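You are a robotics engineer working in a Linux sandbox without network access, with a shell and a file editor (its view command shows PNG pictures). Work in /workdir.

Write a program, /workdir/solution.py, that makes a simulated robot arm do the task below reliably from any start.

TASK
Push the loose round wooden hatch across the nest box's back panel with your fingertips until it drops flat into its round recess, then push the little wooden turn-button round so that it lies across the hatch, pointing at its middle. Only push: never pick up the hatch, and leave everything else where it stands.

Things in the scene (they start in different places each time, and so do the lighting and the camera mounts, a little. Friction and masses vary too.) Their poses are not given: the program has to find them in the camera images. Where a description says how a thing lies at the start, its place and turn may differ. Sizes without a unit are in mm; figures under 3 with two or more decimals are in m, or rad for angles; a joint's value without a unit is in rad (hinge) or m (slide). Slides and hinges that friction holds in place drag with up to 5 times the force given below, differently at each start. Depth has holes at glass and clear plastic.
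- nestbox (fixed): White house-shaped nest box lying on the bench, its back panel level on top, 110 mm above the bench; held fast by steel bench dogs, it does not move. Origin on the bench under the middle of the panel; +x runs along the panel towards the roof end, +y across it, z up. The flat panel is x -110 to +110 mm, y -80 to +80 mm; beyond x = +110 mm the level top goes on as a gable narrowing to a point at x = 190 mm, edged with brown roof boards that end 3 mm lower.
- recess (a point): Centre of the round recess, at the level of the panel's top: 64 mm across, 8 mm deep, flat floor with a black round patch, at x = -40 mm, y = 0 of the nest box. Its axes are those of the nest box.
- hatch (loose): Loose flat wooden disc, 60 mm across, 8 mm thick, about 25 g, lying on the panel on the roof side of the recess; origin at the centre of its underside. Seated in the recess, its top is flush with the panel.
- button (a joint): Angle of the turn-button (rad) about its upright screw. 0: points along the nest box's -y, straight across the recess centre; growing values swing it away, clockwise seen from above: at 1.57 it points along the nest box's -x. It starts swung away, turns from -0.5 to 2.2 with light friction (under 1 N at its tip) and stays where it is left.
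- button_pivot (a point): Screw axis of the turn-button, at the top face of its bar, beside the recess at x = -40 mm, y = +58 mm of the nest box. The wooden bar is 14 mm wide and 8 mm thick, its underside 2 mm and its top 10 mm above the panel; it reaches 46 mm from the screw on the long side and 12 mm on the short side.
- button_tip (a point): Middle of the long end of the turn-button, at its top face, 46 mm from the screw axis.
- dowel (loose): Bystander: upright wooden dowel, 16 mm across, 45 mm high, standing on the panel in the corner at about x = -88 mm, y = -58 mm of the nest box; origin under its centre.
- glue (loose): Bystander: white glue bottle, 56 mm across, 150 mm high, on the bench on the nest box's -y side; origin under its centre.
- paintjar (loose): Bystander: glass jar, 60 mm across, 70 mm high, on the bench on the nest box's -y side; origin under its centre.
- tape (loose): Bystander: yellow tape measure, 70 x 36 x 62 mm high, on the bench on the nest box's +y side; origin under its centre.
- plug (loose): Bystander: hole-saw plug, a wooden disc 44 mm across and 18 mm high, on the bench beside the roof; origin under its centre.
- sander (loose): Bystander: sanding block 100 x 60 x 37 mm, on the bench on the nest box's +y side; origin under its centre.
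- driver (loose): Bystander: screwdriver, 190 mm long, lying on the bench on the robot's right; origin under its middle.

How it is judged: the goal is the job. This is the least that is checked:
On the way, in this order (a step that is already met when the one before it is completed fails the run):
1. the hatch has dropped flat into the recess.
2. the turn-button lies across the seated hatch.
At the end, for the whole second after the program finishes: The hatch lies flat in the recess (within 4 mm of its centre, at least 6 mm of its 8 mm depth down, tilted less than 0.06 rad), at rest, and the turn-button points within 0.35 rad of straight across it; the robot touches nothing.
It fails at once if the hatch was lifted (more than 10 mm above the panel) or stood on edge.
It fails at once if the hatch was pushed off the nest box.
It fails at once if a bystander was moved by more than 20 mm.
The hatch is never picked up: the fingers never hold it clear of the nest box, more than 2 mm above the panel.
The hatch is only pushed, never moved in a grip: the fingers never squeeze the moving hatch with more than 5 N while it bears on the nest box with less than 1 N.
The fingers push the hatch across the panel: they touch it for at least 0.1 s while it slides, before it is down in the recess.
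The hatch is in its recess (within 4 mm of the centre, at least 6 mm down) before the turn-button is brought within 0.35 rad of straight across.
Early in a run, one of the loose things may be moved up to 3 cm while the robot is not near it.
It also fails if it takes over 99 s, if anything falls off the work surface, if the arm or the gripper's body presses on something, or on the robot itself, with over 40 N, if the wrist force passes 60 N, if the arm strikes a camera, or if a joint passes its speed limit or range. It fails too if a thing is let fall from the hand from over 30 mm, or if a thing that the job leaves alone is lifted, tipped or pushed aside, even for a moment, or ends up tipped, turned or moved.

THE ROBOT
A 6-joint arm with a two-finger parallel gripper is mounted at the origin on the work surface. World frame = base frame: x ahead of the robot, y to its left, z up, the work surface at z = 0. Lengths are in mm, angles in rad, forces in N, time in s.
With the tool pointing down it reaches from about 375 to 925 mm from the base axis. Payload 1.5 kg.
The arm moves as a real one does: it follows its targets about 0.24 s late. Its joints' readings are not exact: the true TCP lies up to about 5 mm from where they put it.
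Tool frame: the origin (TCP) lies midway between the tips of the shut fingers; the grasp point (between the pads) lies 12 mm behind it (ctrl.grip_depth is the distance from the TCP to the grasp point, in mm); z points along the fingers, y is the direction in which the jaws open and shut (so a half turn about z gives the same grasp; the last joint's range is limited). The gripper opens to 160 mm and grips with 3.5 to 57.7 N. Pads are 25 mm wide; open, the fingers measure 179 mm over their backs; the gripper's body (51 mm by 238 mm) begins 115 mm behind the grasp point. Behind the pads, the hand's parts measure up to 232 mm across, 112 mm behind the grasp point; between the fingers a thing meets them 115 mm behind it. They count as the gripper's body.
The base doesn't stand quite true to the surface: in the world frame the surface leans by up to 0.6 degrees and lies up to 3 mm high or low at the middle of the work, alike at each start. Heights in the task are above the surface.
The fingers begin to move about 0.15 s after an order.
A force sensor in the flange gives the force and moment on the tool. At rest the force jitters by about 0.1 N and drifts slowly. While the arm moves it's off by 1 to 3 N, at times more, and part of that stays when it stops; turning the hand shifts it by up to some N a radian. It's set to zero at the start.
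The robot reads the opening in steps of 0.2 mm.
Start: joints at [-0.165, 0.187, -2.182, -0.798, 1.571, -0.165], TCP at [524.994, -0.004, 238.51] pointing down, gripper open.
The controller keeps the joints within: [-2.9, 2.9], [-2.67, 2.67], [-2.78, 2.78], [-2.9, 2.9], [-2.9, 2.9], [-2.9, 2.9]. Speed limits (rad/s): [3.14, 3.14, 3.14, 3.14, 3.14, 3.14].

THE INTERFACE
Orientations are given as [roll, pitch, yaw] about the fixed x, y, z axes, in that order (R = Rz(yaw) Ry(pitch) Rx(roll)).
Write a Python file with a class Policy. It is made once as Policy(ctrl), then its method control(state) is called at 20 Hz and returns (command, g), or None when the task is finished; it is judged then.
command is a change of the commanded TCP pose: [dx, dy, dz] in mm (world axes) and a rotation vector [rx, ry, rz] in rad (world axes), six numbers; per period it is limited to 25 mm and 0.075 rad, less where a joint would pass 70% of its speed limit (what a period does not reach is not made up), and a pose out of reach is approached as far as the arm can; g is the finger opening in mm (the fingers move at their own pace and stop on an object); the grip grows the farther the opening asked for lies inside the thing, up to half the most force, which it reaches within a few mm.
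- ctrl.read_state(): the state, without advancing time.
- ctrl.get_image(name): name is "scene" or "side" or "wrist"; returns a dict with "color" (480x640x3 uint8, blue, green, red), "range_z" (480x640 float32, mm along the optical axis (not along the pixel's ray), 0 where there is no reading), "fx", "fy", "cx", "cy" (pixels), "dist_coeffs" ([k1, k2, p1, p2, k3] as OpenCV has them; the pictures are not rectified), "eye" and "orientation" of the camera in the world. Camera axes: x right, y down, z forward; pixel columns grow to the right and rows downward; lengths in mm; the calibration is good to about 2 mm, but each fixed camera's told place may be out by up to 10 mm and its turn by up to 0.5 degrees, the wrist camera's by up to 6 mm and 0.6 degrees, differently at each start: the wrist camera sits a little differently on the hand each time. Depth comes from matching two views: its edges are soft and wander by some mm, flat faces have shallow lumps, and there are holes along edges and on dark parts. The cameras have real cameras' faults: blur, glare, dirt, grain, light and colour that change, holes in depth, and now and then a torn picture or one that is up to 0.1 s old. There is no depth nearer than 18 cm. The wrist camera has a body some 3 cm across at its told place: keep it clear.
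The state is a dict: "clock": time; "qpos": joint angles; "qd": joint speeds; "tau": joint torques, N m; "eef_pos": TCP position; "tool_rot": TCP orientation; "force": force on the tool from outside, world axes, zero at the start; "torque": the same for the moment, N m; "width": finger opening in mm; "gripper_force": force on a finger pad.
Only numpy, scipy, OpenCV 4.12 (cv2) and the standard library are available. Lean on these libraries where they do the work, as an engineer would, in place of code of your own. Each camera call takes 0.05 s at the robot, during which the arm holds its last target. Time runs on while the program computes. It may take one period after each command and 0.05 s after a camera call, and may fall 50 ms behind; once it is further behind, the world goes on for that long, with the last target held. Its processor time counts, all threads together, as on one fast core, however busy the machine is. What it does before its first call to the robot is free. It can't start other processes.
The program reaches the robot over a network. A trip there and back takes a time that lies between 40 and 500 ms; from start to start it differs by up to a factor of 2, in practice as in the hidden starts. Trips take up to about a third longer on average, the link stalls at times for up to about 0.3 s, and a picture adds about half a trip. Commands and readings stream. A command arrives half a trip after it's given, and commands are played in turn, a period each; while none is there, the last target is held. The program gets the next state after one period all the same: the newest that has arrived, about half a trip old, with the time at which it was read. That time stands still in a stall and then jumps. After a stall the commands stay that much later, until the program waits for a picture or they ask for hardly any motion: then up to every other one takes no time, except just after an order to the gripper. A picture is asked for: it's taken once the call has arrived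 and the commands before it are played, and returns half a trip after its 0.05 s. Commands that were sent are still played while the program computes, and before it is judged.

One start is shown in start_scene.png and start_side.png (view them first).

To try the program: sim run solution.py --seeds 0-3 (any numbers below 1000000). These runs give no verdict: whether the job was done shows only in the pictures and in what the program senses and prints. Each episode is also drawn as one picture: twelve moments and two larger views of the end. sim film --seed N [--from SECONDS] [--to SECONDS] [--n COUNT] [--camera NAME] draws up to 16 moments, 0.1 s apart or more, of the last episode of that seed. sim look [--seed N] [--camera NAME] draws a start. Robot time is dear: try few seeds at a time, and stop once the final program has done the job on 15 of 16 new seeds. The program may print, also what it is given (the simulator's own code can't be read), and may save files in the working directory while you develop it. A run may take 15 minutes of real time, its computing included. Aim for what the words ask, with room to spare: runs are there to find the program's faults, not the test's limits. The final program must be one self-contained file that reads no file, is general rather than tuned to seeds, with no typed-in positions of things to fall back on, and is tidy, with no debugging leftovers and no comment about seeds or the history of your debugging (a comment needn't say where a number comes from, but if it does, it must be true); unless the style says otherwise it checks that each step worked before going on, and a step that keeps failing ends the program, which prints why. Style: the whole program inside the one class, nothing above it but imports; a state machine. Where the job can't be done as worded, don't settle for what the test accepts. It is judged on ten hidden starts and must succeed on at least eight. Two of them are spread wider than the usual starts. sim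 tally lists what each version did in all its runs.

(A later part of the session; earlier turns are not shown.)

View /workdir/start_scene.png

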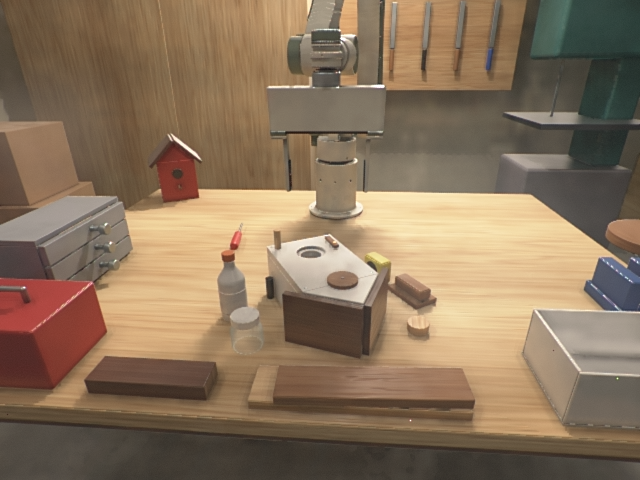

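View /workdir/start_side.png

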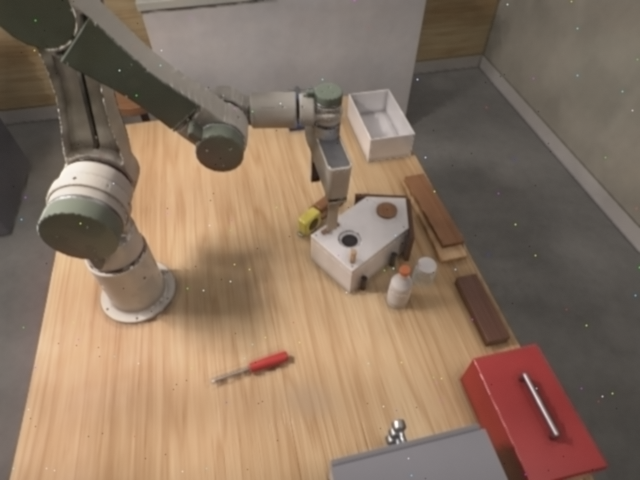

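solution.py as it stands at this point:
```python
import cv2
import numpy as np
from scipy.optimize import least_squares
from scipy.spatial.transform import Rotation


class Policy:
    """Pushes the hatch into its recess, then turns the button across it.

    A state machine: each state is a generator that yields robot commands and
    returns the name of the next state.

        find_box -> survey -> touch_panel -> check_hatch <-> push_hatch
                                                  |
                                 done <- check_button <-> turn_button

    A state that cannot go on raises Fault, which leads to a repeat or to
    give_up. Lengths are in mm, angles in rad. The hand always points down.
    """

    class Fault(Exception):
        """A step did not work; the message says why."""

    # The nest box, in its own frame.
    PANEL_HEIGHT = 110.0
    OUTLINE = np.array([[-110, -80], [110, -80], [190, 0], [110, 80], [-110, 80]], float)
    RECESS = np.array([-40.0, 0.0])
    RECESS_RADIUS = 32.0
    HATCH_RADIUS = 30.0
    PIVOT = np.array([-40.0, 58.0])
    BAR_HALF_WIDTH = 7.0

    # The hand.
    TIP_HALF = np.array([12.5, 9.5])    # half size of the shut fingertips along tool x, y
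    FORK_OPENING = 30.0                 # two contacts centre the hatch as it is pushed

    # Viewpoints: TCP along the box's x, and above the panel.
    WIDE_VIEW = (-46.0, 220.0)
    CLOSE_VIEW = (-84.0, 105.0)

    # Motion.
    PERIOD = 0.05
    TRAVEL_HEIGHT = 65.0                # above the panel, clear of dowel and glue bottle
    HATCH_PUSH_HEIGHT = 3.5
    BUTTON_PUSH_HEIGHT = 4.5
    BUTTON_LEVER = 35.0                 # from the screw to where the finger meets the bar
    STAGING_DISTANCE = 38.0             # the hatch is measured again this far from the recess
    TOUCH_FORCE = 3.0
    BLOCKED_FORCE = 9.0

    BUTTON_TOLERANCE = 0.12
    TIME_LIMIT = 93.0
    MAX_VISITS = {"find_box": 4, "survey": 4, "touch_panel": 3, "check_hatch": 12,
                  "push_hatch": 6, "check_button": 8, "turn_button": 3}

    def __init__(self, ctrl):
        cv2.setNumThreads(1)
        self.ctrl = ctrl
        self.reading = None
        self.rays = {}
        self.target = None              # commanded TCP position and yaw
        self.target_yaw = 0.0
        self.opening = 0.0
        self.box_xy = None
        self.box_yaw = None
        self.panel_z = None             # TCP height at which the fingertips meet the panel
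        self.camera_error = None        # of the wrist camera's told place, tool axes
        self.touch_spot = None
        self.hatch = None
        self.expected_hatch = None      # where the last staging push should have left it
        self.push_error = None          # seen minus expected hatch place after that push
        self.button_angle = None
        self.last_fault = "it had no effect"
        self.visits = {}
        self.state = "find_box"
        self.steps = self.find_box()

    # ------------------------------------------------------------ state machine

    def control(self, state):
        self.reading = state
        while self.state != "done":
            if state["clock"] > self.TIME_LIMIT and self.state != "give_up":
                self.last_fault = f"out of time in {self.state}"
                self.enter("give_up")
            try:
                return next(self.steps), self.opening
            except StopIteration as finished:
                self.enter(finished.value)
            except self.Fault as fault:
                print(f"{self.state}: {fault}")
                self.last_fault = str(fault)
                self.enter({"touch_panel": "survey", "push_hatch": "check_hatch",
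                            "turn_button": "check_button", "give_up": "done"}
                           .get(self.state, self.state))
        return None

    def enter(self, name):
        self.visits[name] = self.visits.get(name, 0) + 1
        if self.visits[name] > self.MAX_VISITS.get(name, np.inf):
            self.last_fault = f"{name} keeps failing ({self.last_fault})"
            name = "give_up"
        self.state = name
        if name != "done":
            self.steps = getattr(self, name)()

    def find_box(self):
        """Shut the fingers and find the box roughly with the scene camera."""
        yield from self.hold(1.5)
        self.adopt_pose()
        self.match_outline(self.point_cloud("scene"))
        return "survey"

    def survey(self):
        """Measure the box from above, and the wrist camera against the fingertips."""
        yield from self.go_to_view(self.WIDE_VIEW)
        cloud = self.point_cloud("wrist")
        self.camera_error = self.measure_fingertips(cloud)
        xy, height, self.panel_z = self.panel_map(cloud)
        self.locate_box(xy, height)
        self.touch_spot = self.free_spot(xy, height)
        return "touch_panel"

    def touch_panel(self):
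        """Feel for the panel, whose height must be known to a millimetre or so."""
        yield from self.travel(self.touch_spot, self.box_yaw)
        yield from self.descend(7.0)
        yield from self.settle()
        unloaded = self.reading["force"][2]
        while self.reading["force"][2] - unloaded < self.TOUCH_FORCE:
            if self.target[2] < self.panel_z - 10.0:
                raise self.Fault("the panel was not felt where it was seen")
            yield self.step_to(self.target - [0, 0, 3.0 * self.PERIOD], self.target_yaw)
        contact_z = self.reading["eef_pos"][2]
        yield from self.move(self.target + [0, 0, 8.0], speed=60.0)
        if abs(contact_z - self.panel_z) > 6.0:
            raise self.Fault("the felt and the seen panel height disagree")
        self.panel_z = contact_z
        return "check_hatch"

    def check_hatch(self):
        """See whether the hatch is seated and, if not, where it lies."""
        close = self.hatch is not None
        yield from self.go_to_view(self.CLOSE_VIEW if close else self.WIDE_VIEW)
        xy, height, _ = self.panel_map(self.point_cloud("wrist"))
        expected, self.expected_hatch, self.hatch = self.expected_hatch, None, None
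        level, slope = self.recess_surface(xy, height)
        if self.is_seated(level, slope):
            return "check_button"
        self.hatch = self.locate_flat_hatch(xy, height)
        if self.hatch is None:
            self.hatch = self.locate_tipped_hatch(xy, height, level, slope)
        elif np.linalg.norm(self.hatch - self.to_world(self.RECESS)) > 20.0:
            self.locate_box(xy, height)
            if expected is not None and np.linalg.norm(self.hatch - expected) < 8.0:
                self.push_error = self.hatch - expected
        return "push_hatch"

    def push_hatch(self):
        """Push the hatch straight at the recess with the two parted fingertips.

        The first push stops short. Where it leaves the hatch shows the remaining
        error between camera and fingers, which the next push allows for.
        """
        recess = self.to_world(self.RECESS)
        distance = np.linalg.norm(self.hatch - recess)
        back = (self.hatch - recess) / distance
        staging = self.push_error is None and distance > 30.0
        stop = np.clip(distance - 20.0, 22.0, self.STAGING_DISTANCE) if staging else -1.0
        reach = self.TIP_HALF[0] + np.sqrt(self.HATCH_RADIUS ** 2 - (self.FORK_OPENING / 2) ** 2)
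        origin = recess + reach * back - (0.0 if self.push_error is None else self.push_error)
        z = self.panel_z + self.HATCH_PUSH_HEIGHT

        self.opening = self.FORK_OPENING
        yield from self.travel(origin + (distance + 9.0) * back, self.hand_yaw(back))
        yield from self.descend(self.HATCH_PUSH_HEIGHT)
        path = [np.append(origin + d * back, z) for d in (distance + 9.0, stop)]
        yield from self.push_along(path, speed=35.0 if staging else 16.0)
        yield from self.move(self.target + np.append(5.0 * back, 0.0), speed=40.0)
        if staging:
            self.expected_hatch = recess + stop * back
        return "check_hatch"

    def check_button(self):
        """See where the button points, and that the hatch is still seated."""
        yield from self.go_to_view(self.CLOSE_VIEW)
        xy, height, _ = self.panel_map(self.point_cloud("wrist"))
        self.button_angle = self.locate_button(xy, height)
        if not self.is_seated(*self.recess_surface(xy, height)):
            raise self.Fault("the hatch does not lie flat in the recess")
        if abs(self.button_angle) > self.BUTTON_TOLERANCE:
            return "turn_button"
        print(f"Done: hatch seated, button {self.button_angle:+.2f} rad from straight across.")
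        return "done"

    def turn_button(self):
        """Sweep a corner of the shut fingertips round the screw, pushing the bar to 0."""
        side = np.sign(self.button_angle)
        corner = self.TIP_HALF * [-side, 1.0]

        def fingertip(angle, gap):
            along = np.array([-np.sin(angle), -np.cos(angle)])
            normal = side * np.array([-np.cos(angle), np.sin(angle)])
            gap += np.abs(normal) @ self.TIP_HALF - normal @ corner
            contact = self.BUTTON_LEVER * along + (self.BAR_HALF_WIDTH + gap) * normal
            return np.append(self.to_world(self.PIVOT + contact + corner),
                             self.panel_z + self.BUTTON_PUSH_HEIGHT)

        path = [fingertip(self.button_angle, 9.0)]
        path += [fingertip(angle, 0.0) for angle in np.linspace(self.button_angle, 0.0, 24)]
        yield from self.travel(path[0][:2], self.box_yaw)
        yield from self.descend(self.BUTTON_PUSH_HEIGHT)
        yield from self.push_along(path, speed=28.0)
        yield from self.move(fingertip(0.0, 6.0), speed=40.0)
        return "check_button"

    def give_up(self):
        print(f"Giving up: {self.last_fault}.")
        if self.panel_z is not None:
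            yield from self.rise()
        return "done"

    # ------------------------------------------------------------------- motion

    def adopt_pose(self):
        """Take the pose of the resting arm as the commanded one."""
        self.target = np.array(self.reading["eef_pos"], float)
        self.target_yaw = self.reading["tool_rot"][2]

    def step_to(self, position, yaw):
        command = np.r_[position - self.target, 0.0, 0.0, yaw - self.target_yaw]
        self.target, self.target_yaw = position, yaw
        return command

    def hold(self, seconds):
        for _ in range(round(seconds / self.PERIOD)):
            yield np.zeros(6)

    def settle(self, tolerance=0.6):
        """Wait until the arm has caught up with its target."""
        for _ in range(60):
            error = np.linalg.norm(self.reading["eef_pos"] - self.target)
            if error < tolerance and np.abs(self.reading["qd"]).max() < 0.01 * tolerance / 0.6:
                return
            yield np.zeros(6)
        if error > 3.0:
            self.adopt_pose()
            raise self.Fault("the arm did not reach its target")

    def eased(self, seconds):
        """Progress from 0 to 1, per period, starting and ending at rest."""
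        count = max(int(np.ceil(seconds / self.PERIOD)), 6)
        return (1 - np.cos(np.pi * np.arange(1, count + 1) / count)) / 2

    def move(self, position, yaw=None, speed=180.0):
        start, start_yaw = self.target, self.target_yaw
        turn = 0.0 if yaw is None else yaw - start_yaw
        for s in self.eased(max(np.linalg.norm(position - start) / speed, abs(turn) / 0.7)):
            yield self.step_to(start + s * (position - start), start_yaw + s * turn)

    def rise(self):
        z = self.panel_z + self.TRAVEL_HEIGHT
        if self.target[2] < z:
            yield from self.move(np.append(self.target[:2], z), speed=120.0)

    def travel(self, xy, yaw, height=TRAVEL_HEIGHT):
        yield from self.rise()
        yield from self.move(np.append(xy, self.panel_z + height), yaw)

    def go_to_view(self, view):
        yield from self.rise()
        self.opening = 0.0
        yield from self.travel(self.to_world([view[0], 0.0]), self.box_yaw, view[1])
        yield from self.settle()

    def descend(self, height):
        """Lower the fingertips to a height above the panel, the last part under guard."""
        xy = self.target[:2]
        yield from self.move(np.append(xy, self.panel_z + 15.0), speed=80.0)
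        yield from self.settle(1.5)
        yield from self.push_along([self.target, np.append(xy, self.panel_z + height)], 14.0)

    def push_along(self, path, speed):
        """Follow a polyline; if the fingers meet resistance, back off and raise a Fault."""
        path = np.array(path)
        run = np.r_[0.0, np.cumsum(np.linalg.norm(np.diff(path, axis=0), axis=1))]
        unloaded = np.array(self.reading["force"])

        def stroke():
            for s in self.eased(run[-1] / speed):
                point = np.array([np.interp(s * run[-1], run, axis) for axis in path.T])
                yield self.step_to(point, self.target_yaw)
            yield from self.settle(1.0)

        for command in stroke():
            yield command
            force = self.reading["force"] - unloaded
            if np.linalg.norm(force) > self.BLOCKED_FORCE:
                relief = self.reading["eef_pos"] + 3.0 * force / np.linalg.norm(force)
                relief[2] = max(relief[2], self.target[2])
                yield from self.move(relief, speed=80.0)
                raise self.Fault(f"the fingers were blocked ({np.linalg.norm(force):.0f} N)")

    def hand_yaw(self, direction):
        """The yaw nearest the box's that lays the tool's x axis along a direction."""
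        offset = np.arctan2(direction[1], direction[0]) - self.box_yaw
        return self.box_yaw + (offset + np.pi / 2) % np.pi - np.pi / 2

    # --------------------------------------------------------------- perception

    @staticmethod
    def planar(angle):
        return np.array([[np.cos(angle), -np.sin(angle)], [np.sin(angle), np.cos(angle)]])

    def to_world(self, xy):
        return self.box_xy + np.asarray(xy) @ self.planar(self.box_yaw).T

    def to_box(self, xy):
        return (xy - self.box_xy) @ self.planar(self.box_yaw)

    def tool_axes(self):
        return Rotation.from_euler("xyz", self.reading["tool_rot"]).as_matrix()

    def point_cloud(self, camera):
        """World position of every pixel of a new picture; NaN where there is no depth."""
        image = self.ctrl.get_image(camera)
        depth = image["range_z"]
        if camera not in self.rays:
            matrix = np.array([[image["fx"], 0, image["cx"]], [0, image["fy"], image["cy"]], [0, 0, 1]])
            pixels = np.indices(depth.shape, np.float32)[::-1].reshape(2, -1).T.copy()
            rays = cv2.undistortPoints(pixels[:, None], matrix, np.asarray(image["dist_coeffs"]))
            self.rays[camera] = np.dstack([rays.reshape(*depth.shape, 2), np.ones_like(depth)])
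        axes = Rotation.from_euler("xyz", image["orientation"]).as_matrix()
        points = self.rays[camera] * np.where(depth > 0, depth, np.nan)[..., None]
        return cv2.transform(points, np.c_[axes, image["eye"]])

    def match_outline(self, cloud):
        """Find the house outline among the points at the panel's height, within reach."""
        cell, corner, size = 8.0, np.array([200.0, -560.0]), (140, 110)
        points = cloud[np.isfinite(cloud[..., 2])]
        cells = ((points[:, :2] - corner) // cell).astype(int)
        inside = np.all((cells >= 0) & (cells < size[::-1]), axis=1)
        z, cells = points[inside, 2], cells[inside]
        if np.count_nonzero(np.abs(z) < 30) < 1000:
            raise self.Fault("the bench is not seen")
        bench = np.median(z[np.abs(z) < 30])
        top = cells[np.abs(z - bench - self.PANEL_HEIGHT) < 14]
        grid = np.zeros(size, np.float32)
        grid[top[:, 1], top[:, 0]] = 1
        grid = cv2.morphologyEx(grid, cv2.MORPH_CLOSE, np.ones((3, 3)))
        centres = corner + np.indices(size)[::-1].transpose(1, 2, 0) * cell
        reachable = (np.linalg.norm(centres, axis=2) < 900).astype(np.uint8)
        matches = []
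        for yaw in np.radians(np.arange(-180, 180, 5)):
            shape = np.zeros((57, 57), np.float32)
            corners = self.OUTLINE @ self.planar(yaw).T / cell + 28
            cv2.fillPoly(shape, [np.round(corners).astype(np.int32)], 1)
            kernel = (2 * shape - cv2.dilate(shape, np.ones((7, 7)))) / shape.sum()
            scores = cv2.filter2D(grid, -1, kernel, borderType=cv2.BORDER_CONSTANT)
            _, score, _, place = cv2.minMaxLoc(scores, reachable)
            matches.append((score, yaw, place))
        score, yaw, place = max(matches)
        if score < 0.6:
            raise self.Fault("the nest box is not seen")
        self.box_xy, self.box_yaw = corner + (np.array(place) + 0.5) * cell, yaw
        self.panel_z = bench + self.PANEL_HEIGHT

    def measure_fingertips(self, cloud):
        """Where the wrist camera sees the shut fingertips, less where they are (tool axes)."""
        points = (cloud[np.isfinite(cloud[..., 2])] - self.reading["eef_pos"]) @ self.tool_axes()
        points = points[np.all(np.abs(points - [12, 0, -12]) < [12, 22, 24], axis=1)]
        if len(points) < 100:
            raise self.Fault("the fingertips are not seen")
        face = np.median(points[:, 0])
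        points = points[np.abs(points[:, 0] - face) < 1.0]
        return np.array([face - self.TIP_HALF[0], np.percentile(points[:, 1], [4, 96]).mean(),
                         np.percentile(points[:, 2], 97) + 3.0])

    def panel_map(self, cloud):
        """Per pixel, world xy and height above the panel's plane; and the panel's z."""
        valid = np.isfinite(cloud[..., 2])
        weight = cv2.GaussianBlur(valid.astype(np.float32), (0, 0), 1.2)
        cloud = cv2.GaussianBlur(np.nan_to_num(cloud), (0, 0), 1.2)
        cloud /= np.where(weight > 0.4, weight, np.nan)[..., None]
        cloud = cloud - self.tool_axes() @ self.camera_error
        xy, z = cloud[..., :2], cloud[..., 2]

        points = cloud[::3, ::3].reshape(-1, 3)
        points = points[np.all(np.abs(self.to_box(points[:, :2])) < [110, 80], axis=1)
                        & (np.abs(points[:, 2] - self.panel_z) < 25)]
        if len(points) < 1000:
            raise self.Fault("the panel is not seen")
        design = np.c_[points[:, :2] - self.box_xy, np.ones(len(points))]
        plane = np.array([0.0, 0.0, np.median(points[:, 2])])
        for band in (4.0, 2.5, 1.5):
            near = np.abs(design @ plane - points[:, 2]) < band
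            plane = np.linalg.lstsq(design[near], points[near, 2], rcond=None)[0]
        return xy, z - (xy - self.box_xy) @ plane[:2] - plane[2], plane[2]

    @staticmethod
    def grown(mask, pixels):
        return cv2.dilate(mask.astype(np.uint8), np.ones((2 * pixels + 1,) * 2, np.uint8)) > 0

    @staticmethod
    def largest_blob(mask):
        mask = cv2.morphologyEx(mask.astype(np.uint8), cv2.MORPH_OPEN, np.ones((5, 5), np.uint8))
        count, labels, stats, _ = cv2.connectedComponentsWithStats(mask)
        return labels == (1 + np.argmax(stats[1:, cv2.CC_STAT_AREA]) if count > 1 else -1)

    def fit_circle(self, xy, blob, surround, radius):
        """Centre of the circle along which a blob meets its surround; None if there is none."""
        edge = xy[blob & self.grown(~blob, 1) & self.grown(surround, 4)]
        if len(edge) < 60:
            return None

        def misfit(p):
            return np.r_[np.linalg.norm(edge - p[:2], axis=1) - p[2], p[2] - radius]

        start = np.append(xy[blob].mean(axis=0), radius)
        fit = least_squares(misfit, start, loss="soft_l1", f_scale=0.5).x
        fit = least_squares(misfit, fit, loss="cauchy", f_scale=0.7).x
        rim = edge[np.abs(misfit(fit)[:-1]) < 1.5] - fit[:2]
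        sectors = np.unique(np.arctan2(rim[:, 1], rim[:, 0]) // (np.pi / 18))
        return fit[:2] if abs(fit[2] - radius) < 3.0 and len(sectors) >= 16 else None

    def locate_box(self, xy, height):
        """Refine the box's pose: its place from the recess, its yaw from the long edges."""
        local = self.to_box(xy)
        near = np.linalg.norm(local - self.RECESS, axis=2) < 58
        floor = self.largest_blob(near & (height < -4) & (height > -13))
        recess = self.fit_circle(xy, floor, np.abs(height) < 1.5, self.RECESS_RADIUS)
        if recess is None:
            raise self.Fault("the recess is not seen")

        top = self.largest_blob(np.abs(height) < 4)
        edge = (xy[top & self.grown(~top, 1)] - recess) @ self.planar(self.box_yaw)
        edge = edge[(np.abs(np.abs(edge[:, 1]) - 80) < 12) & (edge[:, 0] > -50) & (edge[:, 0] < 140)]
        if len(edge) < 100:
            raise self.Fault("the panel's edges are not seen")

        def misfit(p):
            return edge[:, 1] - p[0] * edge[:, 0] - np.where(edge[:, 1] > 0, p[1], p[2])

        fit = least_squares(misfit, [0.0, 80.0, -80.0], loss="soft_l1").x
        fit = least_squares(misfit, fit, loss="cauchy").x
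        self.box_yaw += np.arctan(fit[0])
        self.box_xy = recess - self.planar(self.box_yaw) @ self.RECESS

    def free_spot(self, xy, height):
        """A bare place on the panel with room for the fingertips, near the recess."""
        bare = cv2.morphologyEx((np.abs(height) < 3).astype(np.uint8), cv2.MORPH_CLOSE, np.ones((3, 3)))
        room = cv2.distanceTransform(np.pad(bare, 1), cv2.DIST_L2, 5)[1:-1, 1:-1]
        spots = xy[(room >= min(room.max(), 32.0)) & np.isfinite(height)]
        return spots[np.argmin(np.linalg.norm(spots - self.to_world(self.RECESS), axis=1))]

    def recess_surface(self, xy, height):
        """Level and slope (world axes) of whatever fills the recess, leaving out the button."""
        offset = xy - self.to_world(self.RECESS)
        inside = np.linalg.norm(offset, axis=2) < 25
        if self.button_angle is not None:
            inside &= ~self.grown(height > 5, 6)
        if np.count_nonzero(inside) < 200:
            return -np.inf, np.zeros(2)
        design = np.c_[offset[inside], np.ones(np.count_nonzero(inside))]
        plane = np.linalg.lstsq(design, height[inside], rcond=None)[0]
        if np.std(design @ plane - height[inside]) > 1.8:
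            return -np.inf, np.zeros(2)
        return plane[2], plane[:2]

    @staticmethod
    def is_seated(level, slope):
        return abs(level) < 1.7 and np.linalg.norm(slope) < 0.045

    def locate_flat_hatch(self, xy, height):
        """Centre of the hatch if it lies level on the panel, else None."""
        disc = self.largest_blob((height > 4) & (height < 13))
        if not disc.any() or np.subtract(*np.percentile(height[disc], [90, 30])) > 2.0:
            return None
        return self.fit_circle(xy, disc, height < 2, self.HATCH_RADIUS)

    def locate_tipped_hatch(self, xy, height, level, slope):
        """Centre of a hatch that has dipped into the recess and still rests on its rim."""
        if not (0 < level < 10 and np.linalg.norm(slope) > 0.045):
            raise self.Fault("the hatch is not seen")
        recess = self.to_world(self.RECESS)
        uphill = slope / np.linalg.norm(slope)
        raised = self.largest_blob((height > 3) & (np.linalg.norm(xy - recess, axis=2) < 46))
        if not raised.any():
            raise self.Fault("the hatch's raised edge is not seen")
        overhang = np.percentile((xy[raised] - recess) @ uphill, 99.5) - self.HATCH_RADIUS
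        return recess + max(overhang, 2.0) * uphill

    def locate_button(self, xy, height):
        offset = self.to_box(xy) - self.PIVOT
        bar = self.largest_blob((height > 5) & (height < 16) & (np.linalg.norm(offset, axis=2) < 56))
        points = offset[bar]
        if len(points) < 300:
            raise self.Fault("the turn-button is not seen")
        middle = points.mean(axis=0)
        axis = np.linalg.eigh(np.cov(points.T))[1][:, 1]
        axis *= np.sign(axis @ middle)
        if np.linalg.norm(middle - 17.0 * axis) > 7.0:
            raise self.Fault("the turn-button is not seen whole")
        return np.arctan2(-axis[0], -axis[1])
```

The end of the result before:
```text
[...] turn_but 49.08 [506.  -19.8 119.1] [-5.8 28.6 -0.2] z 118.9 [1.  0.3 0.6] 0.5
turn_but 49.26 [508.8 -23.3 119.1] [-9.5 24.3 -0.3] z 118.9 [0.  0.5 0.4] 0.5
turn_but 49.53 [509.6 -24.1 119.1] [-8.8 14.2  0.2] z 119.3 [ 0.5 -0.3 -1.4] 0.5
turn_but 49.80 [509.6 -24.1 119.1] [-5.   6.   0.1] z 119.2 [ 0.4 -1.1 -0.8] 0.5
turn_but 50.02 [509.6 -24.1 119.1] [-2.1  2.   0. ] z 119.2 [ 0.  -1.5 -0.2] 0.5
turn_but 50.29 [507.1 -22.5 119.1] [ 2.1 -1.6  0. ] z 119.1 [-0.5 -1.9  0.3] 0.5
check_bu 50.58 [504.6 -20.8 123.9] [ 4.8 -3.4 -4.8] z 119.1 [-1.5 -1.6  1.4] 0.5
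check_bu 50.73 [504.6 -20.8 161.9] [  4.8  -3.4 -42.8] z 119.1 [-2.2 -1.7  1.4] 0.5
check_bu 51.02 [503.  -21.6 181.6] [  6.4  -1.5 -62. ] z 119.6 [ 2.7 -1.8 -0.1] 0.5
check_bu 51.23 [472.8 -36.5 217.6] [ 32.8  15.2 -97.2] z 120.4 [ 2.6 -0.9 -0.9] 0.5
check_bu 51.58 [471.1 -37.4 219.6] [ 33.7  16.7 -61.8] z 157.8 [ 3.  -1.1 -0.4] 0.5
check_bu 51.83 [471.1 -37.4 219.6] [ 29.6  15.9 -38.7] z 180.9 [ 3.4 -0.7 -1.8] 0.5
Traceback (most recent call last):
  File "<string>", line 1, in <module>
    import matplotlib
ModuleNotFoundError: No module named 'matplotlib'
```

```bash
cd /workdir; python3 - <<'E'
s=open('solution.py').read()
def rep(a,b):
    global s
    assert s.count(a)==1,a
    s=s.replace(a,b)
rep('''        """Shut the fingers and find the box roughly with the scene camera."""
        yield from self.hold(1.5)
        self.adopt_pose()
''','''        """Find the box roughly with the scene camera."""
        yield np.zeros(6)
''')
rep('''    def find_box(self):''','''    def wake(self):
        """Shut the fingers and lift the hand: the arm only holds its target once it has moved."""
        self.adopt_pose()
        raised = self.target + [0, 0, 40.0]
        yield from self.move(raised)
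        while self.reading["eef_pos"][2] < raised[2] - 20.0 or np.abs(self.reading["qd"]).max() > 0.003:
            if self.reading["clock"] > 8.0:
                raise self.Fault("the arm does not come to rest")
            yield np.zeros(6)
        self.adopt_pose()
        return "find_box"

    def find_box(self):''')
rep('''        self.state = "find_box"
        self.steps = self.find_box()''','''        self.enter("wake")''')
rep('''        find_box -> survey -> touch_panel -> check_hatch <-> push_hatch
                                                  |
                                 done <- check_button <-> turn_button''','''        wake -> find_box -> survey -> touch_panel -> check_hatch <-> push_hatch
                                                          |
                                             done <- check_button <-> turn_button''')
rep('''    MAX_VISITS = {"find_box": 4, "survey": 4, "touch_panel": 3, "check_hatch": 12,
                  "push_hatch": 6, "check_button": 8, "turn_button": 3}
''','''    MAX_VISITS = {"wake": 1, "find_box": 4, "survey": 5, "touch_panel": 3, "check_hatch": 12,
                  "push_hatch": 6, "check_button": 8, "turn_button": 3}
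    AFTER_FAULT = {"touch_panel": "survey", "push_hatch": "check_hatch",
                   "turn_button": "check_button", "give_up": "done"}    # other states repeat
''')
rep('''                self.enter({"touch_panel": "survey", "push_hatch": "check_hatch",
                            "turn_button": "check_button", "give_up": "done"}
                           .get(self.state, self.state))''','''                self.enter(self.AFTER_FAULT.get(self.state, self.state))''')
rep('''    def hold(self, seconds):
        for _ in range(round(seconds / self.PERIOD)):
            yield np.zeros(6)

''','')
rep("0.01 * tolerance / 0.6","tolerance / 60")
rep("TOUCH_FORCE = 3.0","TOUCH_SPEED = 1.5                   # slow, as the arm answers up to a second late\n    TOUCH_FORCE = 2.2")
rep('''        yield from self.descend(7.0)
        yield from self.settle()
''','''        yield from self.descend(4.0)
''')
rep("self.panel_z - 10.0","self.panel_z - 7.0")
rep("3.0 * self.PERIOD]","self.TOUCH_SPEED * self.PERIOD]")
rep('''        yield from self.move(self.target + [0, 0, 8.0], speed=60.0)
        if abs(contact_z - self.panel_z) > 6.0:''','''        yield self.step_to(np.append(self.target[:2], contact_z + 3.0), self.target_yaw)
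        if abs(contact_z - self.panel_z) > 6.0:''')
rep('''        expected, self.expected_hatch, self.hatch = self.expected_hatch, None, None
''','''        self.hatch = None
''')
rep('''        self.hatch = self.locate_flat_hatch(xy, height)
        if self.hatch is None:
            self.hatch = self.locate_tipped_hatch(xy, height, level, slope)
        elif np.linalg.norm(self.hatch - self.to_world(self.RECESS)) > 20.0:
            self.locate_box(xy, height)
            if expected is not None and np.linalg.norm(self.hatch - expected) < 8.0:
                self.push_error = self.hatch - expected
        return "push_hatch"
''','''        if 0 < level < 10 and np.linalg.norm(slope) > self.SEATED_SLOPE:
            self.hatch = self.locate_tipped_hatch(xy, height, slope)
        else:
            self.hatch = self.locate_flat_hatch(xy, height)
        if np.linalg.norm(self.hatch - self.to_world(self.RECESS)) > 20.0:
            self.locate_box(xy, height)
        if self.expected_hatch is not None and np.linalg.norm(self.hatch - self.expected_hatch) < 8.0:
            self.push_error = self.hatch - self.expected_hatch
        return "push_hatch"
''')
rep('''        self.opening = self.FORK_OPENING
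''','''        self.expected_hatch = None
        self.opening = self.FORK_OPENING
''')
rep('''        if staging:
            self.expected_hatch = recess + stop * back
''','''        self.expected_hatch = origin + (stop - reach) * back
''')
rep("# where the last staging push should have left it","# where the fingers' last stop puts the hatch")
rep('''        The first push stops short. Where it leaves the hatch shows the remaining
        error between camera and fingers, which the next push allows for.''','''        The first push stops short. Where a push leaves the hatch shows the remaining
        error between camera and fingers, which the next push allows for.''')
rep('''    BUTTON_TOLERANCE = 0.12
''','''    # Checks.
    SEATED_LEVEL = 1.7
    SEATED_SLOPE = 0.045
    BUTTON_TOLERANCE = 0.12
''')
rep('''    @staticmethod
    def is_seated(level, slope):
        return abs(level) < 1.7 and np.linalg.norm(slope) < 0.045''','''    def is_seated(self, level, slope):
        return abs(level) < self.SEATED_LEVEL and np.linalg.norm(slope) < self.SEATED_SLOPE''')
rep('''        """Centre of the hatch if it lies level on the panel, else None."""''','''        """Centre of a hatch that lies level on the panel."""''')
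rep('''        if not disc.any() or np.subtract(*np.percentile(height[disc], [90, 30])) > 2.0:
            return None
        return self.fit_circle(xy, disc, height < 2, self.HATCH_RADIUS)''','''        centre = self.fit_circle(xy, disc, height < 2, self.HATCH_RADIUS)
        if centre is None:
            raise self.Fault("the hatch is not seen")
        return centre''')
rep("height, level, slope):\n","height, slope):\n")
rep('''        if not (0 < level < 10 and np.linalg.norm(slope) > 0.045):
            raise self.Fault("the hatch is not seen")
''','')
rep("axis=2) < 25\n","axis=2) < 21\n")
a=s.index("    def free_spot"); b=s.index("    def recess_surface")
s=s[:a]+'''    @staticmethod
    def room(mask):
        """Per pixel, the distance in pixels to the mask's border; pinholes are ignored."""
        mask = cv2.morphologyEx(mask.astype(np.uint8), cv2.MORPH_CLOSE, np.ones((5, 5), np.uint8))
        return cv2.distanceTransform(np.pad(mask, 1), cv2.DIST_L2, 5)[1:-1, 1:-1]

    def free_spot(self, xy, height):
        """A bare place on the panel, near the recess and well away from what stands on it."""
        bare = (np.abs(height) < 3) & (self.to_box(xy)[..., 0] < 150)
        room = np.minimum(self.room(bare), self.room(~(height > 4)) - 25)
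        spots = xy[(room >= min(room.max(), 20.0)) & np.isfinite(height)]
        return spots[np.argmin(np.linalg.norm(spots - self.to_world(self.RECESS), axis=1))]

'''+s[b:]
rep('''        yield from self.travel(self.to_world([view[0], 0.0]), self.box_yaw, view[1])
''','''        xy = self.to_world([view[0], 0.0])
        xy *= max(1.0, self.NEAREST_VIEW / np.linalg.norm(xy))
        yield from self.travel(xy, self.box_yaw, view[1])
''')
rep('''    CLOSE_VIEW = (-84.0, 105.0)
''','''    CLOSE_VIEW = (-84.0, 105.0)
    NEAREST_VIEW = 385.0                # from the base axis, just inside the arm's reach
''')
open('solution.py','w').write(s)
w=open('dev/wrap.txt').read()
w=w.replace("    def enter(s,n):\n","    def enter(s,n):\n        if n=='wake' and not s.visits: return super().enter(n)\n")
w=w.replace("        if r is None:\n","""        if r is None:
            T=s.log['tr']; F=np.array([t[8:11] for t in T]); S=np.array([t[0] for t in T]); print({k:round(float(np.linalg.norm(F[S==k],axis=1).max()),1) for k in dict.fromkeys(S.tolist())})
""")
open('dev/wrap.txt','w').write(w)
E
cat solution.py dev/wrap.txt > dev/dbg.py; sim run dev/dbg.py --seeds 1-4
```

```text
seed 1: ran (50.07 s, 0.28 s of it while the program computed)
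  peaks (forces smoothed over 0.04 s; joint_speed as a share of its limit): {'wrist_N': 16.49, 'joint_speed': 0.22}
  printed:
    1.4 wake 
    1.4 find_box [620. 196.] 0.524 107.95846
    4.6 survey [605.86 189.17] 0.531 113.982 [-1.59 -5.24 -2.58] [-37.   -51.13]
    13.2 touch_panel 114.19731159092724
    15.9 check_hatch [605.79 189.33] 0.531 [22.71 -3.12] None [-inf   0.   0.]
    23.2 push_hatch 
    25.9 check_hatch [606.51 189.26] 0.529 [-1.5  -2.76] [ 1.62 -0.55] [-inf   0.   0.]
    34.6 push_hatch 
    36.9 check_hatch [606.51 189.26] 0.529 None [ 1.62 -0.55] [ 0.06  0.02 -0.19]
    37.9 check_button 1.372 [0.04 0.22 0.17]
    45.8 turn_button 
    Done: hatch seated, button +0.04 rad from straight across.
    47.9 check_button 0.036 [ 0.07  0.09 -0.02]
    {'wake': 2.6, 'find_box': 0.5, 'survey': 3.2, 'touch_panel': 3.5, 'check_hatch': 16.6, 'push_hatch': 3.4, 'check_button': 3.8, 'turn_button': 3.9, 'done': 2.4}
    /workdir/dev/data/r3.pkl
seed 2: ran (53.33 s, 0.36 s of it while the program computed)
  peaks (forces smoothed over 0.04 s; joint_speed as a share of its limit): {'wrist_N': 18.24, 'joint_speed': 0.31}
  printed:
    1.8 wake 
    1.8 find_box [556.   4.] -0.436 109.18076
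    4.9 survey [555.57  -6.74] -0.506 113.462 [-3.84  0.21  0.38] [-21.45 -47.66]
    13.9 touch_panel 113.2468701301283
    16.8 check_hatch [555.16  -6.93] -0.505 [47.73  1.19] None [-inf   0.   0.]
    25.1 push_hatch 
    27.7 check_hatch [556.06  -6.63] -0.505 [-0.83 -2.17] [ 0.63 -2.62] [-inf   0.   0.]
    36.7 push_hatch 
    39.1 check_hatch [556.06  -6.63] -0.505 None [ 0.63 -2.62] [ 0.01  0.33 -0.36]
    40.2 check_button 1.637 [-0.08  0.1   0.04]
    48.6 turn_button 
    Done: hatch seated, button +0.00 rad from straight across.
    51.0 check_button 0.0 [-0.03  0.28 -0.35]
    {'wake': 2.5, 'find_box': 0.7, 'survey': 1.6, 'touch_panel': 3.5, 'check_hatch': 19.0, 'push_hatch': 2.2, 'check_button': 4.0, 'turn_button': 3.3, 'done': 0.4}
    /workdir/dev/data/r4.pkl
seed 3: ran (59.69 s, 0.44 s of it while the program computed)
  peaks (forces smoothed over 0.04 s; joint_speed as a share of its limit): {'wrist_N': 14.35, 'joint_speed': 0.2}
  printed:
    1.2 wake 
    1.3 find_box [ 652. -156.] 0.087 109.98841
    6.4 survey [ 635.31 -161.63] 0.09 114.622 [ 0.73 -0.66 -4.34] [-35.47 -50.13]
    15.7 touch_panel 114.50120533452585
    18.3 check_hatch [ 635.36 -161.81] 0.085 [35.77 -3.44] None [-inf   0.   0.]
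    26.2 push_hatch 
    30.5 check_hatch [ 636.49 -162.47] 0.088 [-1.53 -1.75] [ 1.65 -0.64] [-inf   0.   0.]
    39.4 push_hatch 
    43.5 check_hatch [ 636.49 -162.47] 0.088 None [ 1.65 -0.64] [ 0.01 -0.22 -0.23]
    47.3 check_button 1.511 [ 0.07 -0.03  0.36]
    55.3 turn_button 
    Done: hatch seated, button +0.01 rad from straight across.
    57.3 check_button 0.006 [ 0.   -0.51 -0.1 ]
    {'wake': 3.2, 'find_box': 1.2, 'survey': 2.4, 'touch_panel': 3.3, 'check_hatch': 14.2, 'push_hatch': 2.0, 'check_button': 3.9, 'turn_button': 4.3, 'done': 0.9}
    /workdir/dev/data/r5.pkl
seed 4: ran (48.53 s, 0.33 s of it while the program computed)
  peaks (forces smoothed over 0.04 s; joint_speed as a share of its limit): {'wrist_N': 13.94, 'joint_speed': 0.3}
  printed:
    1.4 wake 
    1.5 find_box [596. -20.] -0.524 120.631134
    4.1 survey [587.48 -33.09] -0.508 114.516 [ 1.95 -0.74  3.34] [-10.91 -42.37]
    12.8 touch_panel 113.75418361717612
    15.3 check_hatch [587.51 -33.05] -0.508 [70.4  18.99] None [-inf   0.   0.]
    23.5 push_hatch 
    25.8 check_hatch [588.1  -33.73] -0.508 [-1.66  6.76] [ 1.52 -0.83] [-inf   0.   0.]
    33.8 push_hatch 
    36.2 check_hatch [588.1  -33.73] -0.508 None [ 1.52 -0.83] [ 0.04 -0.14  0.39]
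    37.1 check_button 1.617 [0.03 0.29 0.54]
    44.5 turn_button 
    Done: hatch seated, button +0.01 rad from straight across.
    46.5 check_button 0.01 [ 0.02 -0.08  0.14]
    {'wake': 2.3, 'find_box': 0.7, 'survey': 2.2, 'touch_panel': 4.3, 'check_hatch': 15.1, 'push_hatch': 2.9, 'check_button': 3.2, 'turn_button': 4.2, 'done': 1.7}
    /workdir/dev/data/r2.pkl
seed 1 drawn, picture: /workdir/pics/film_6_1.png
seed 2 drawn, picture: /workdir/pics/film_6_2.png
seed 3 drawn, picture: /workdir/pics/film_6_3.png
seed 4 drawn, picture: /workdir/pics/film_6_4.png
4 run
```

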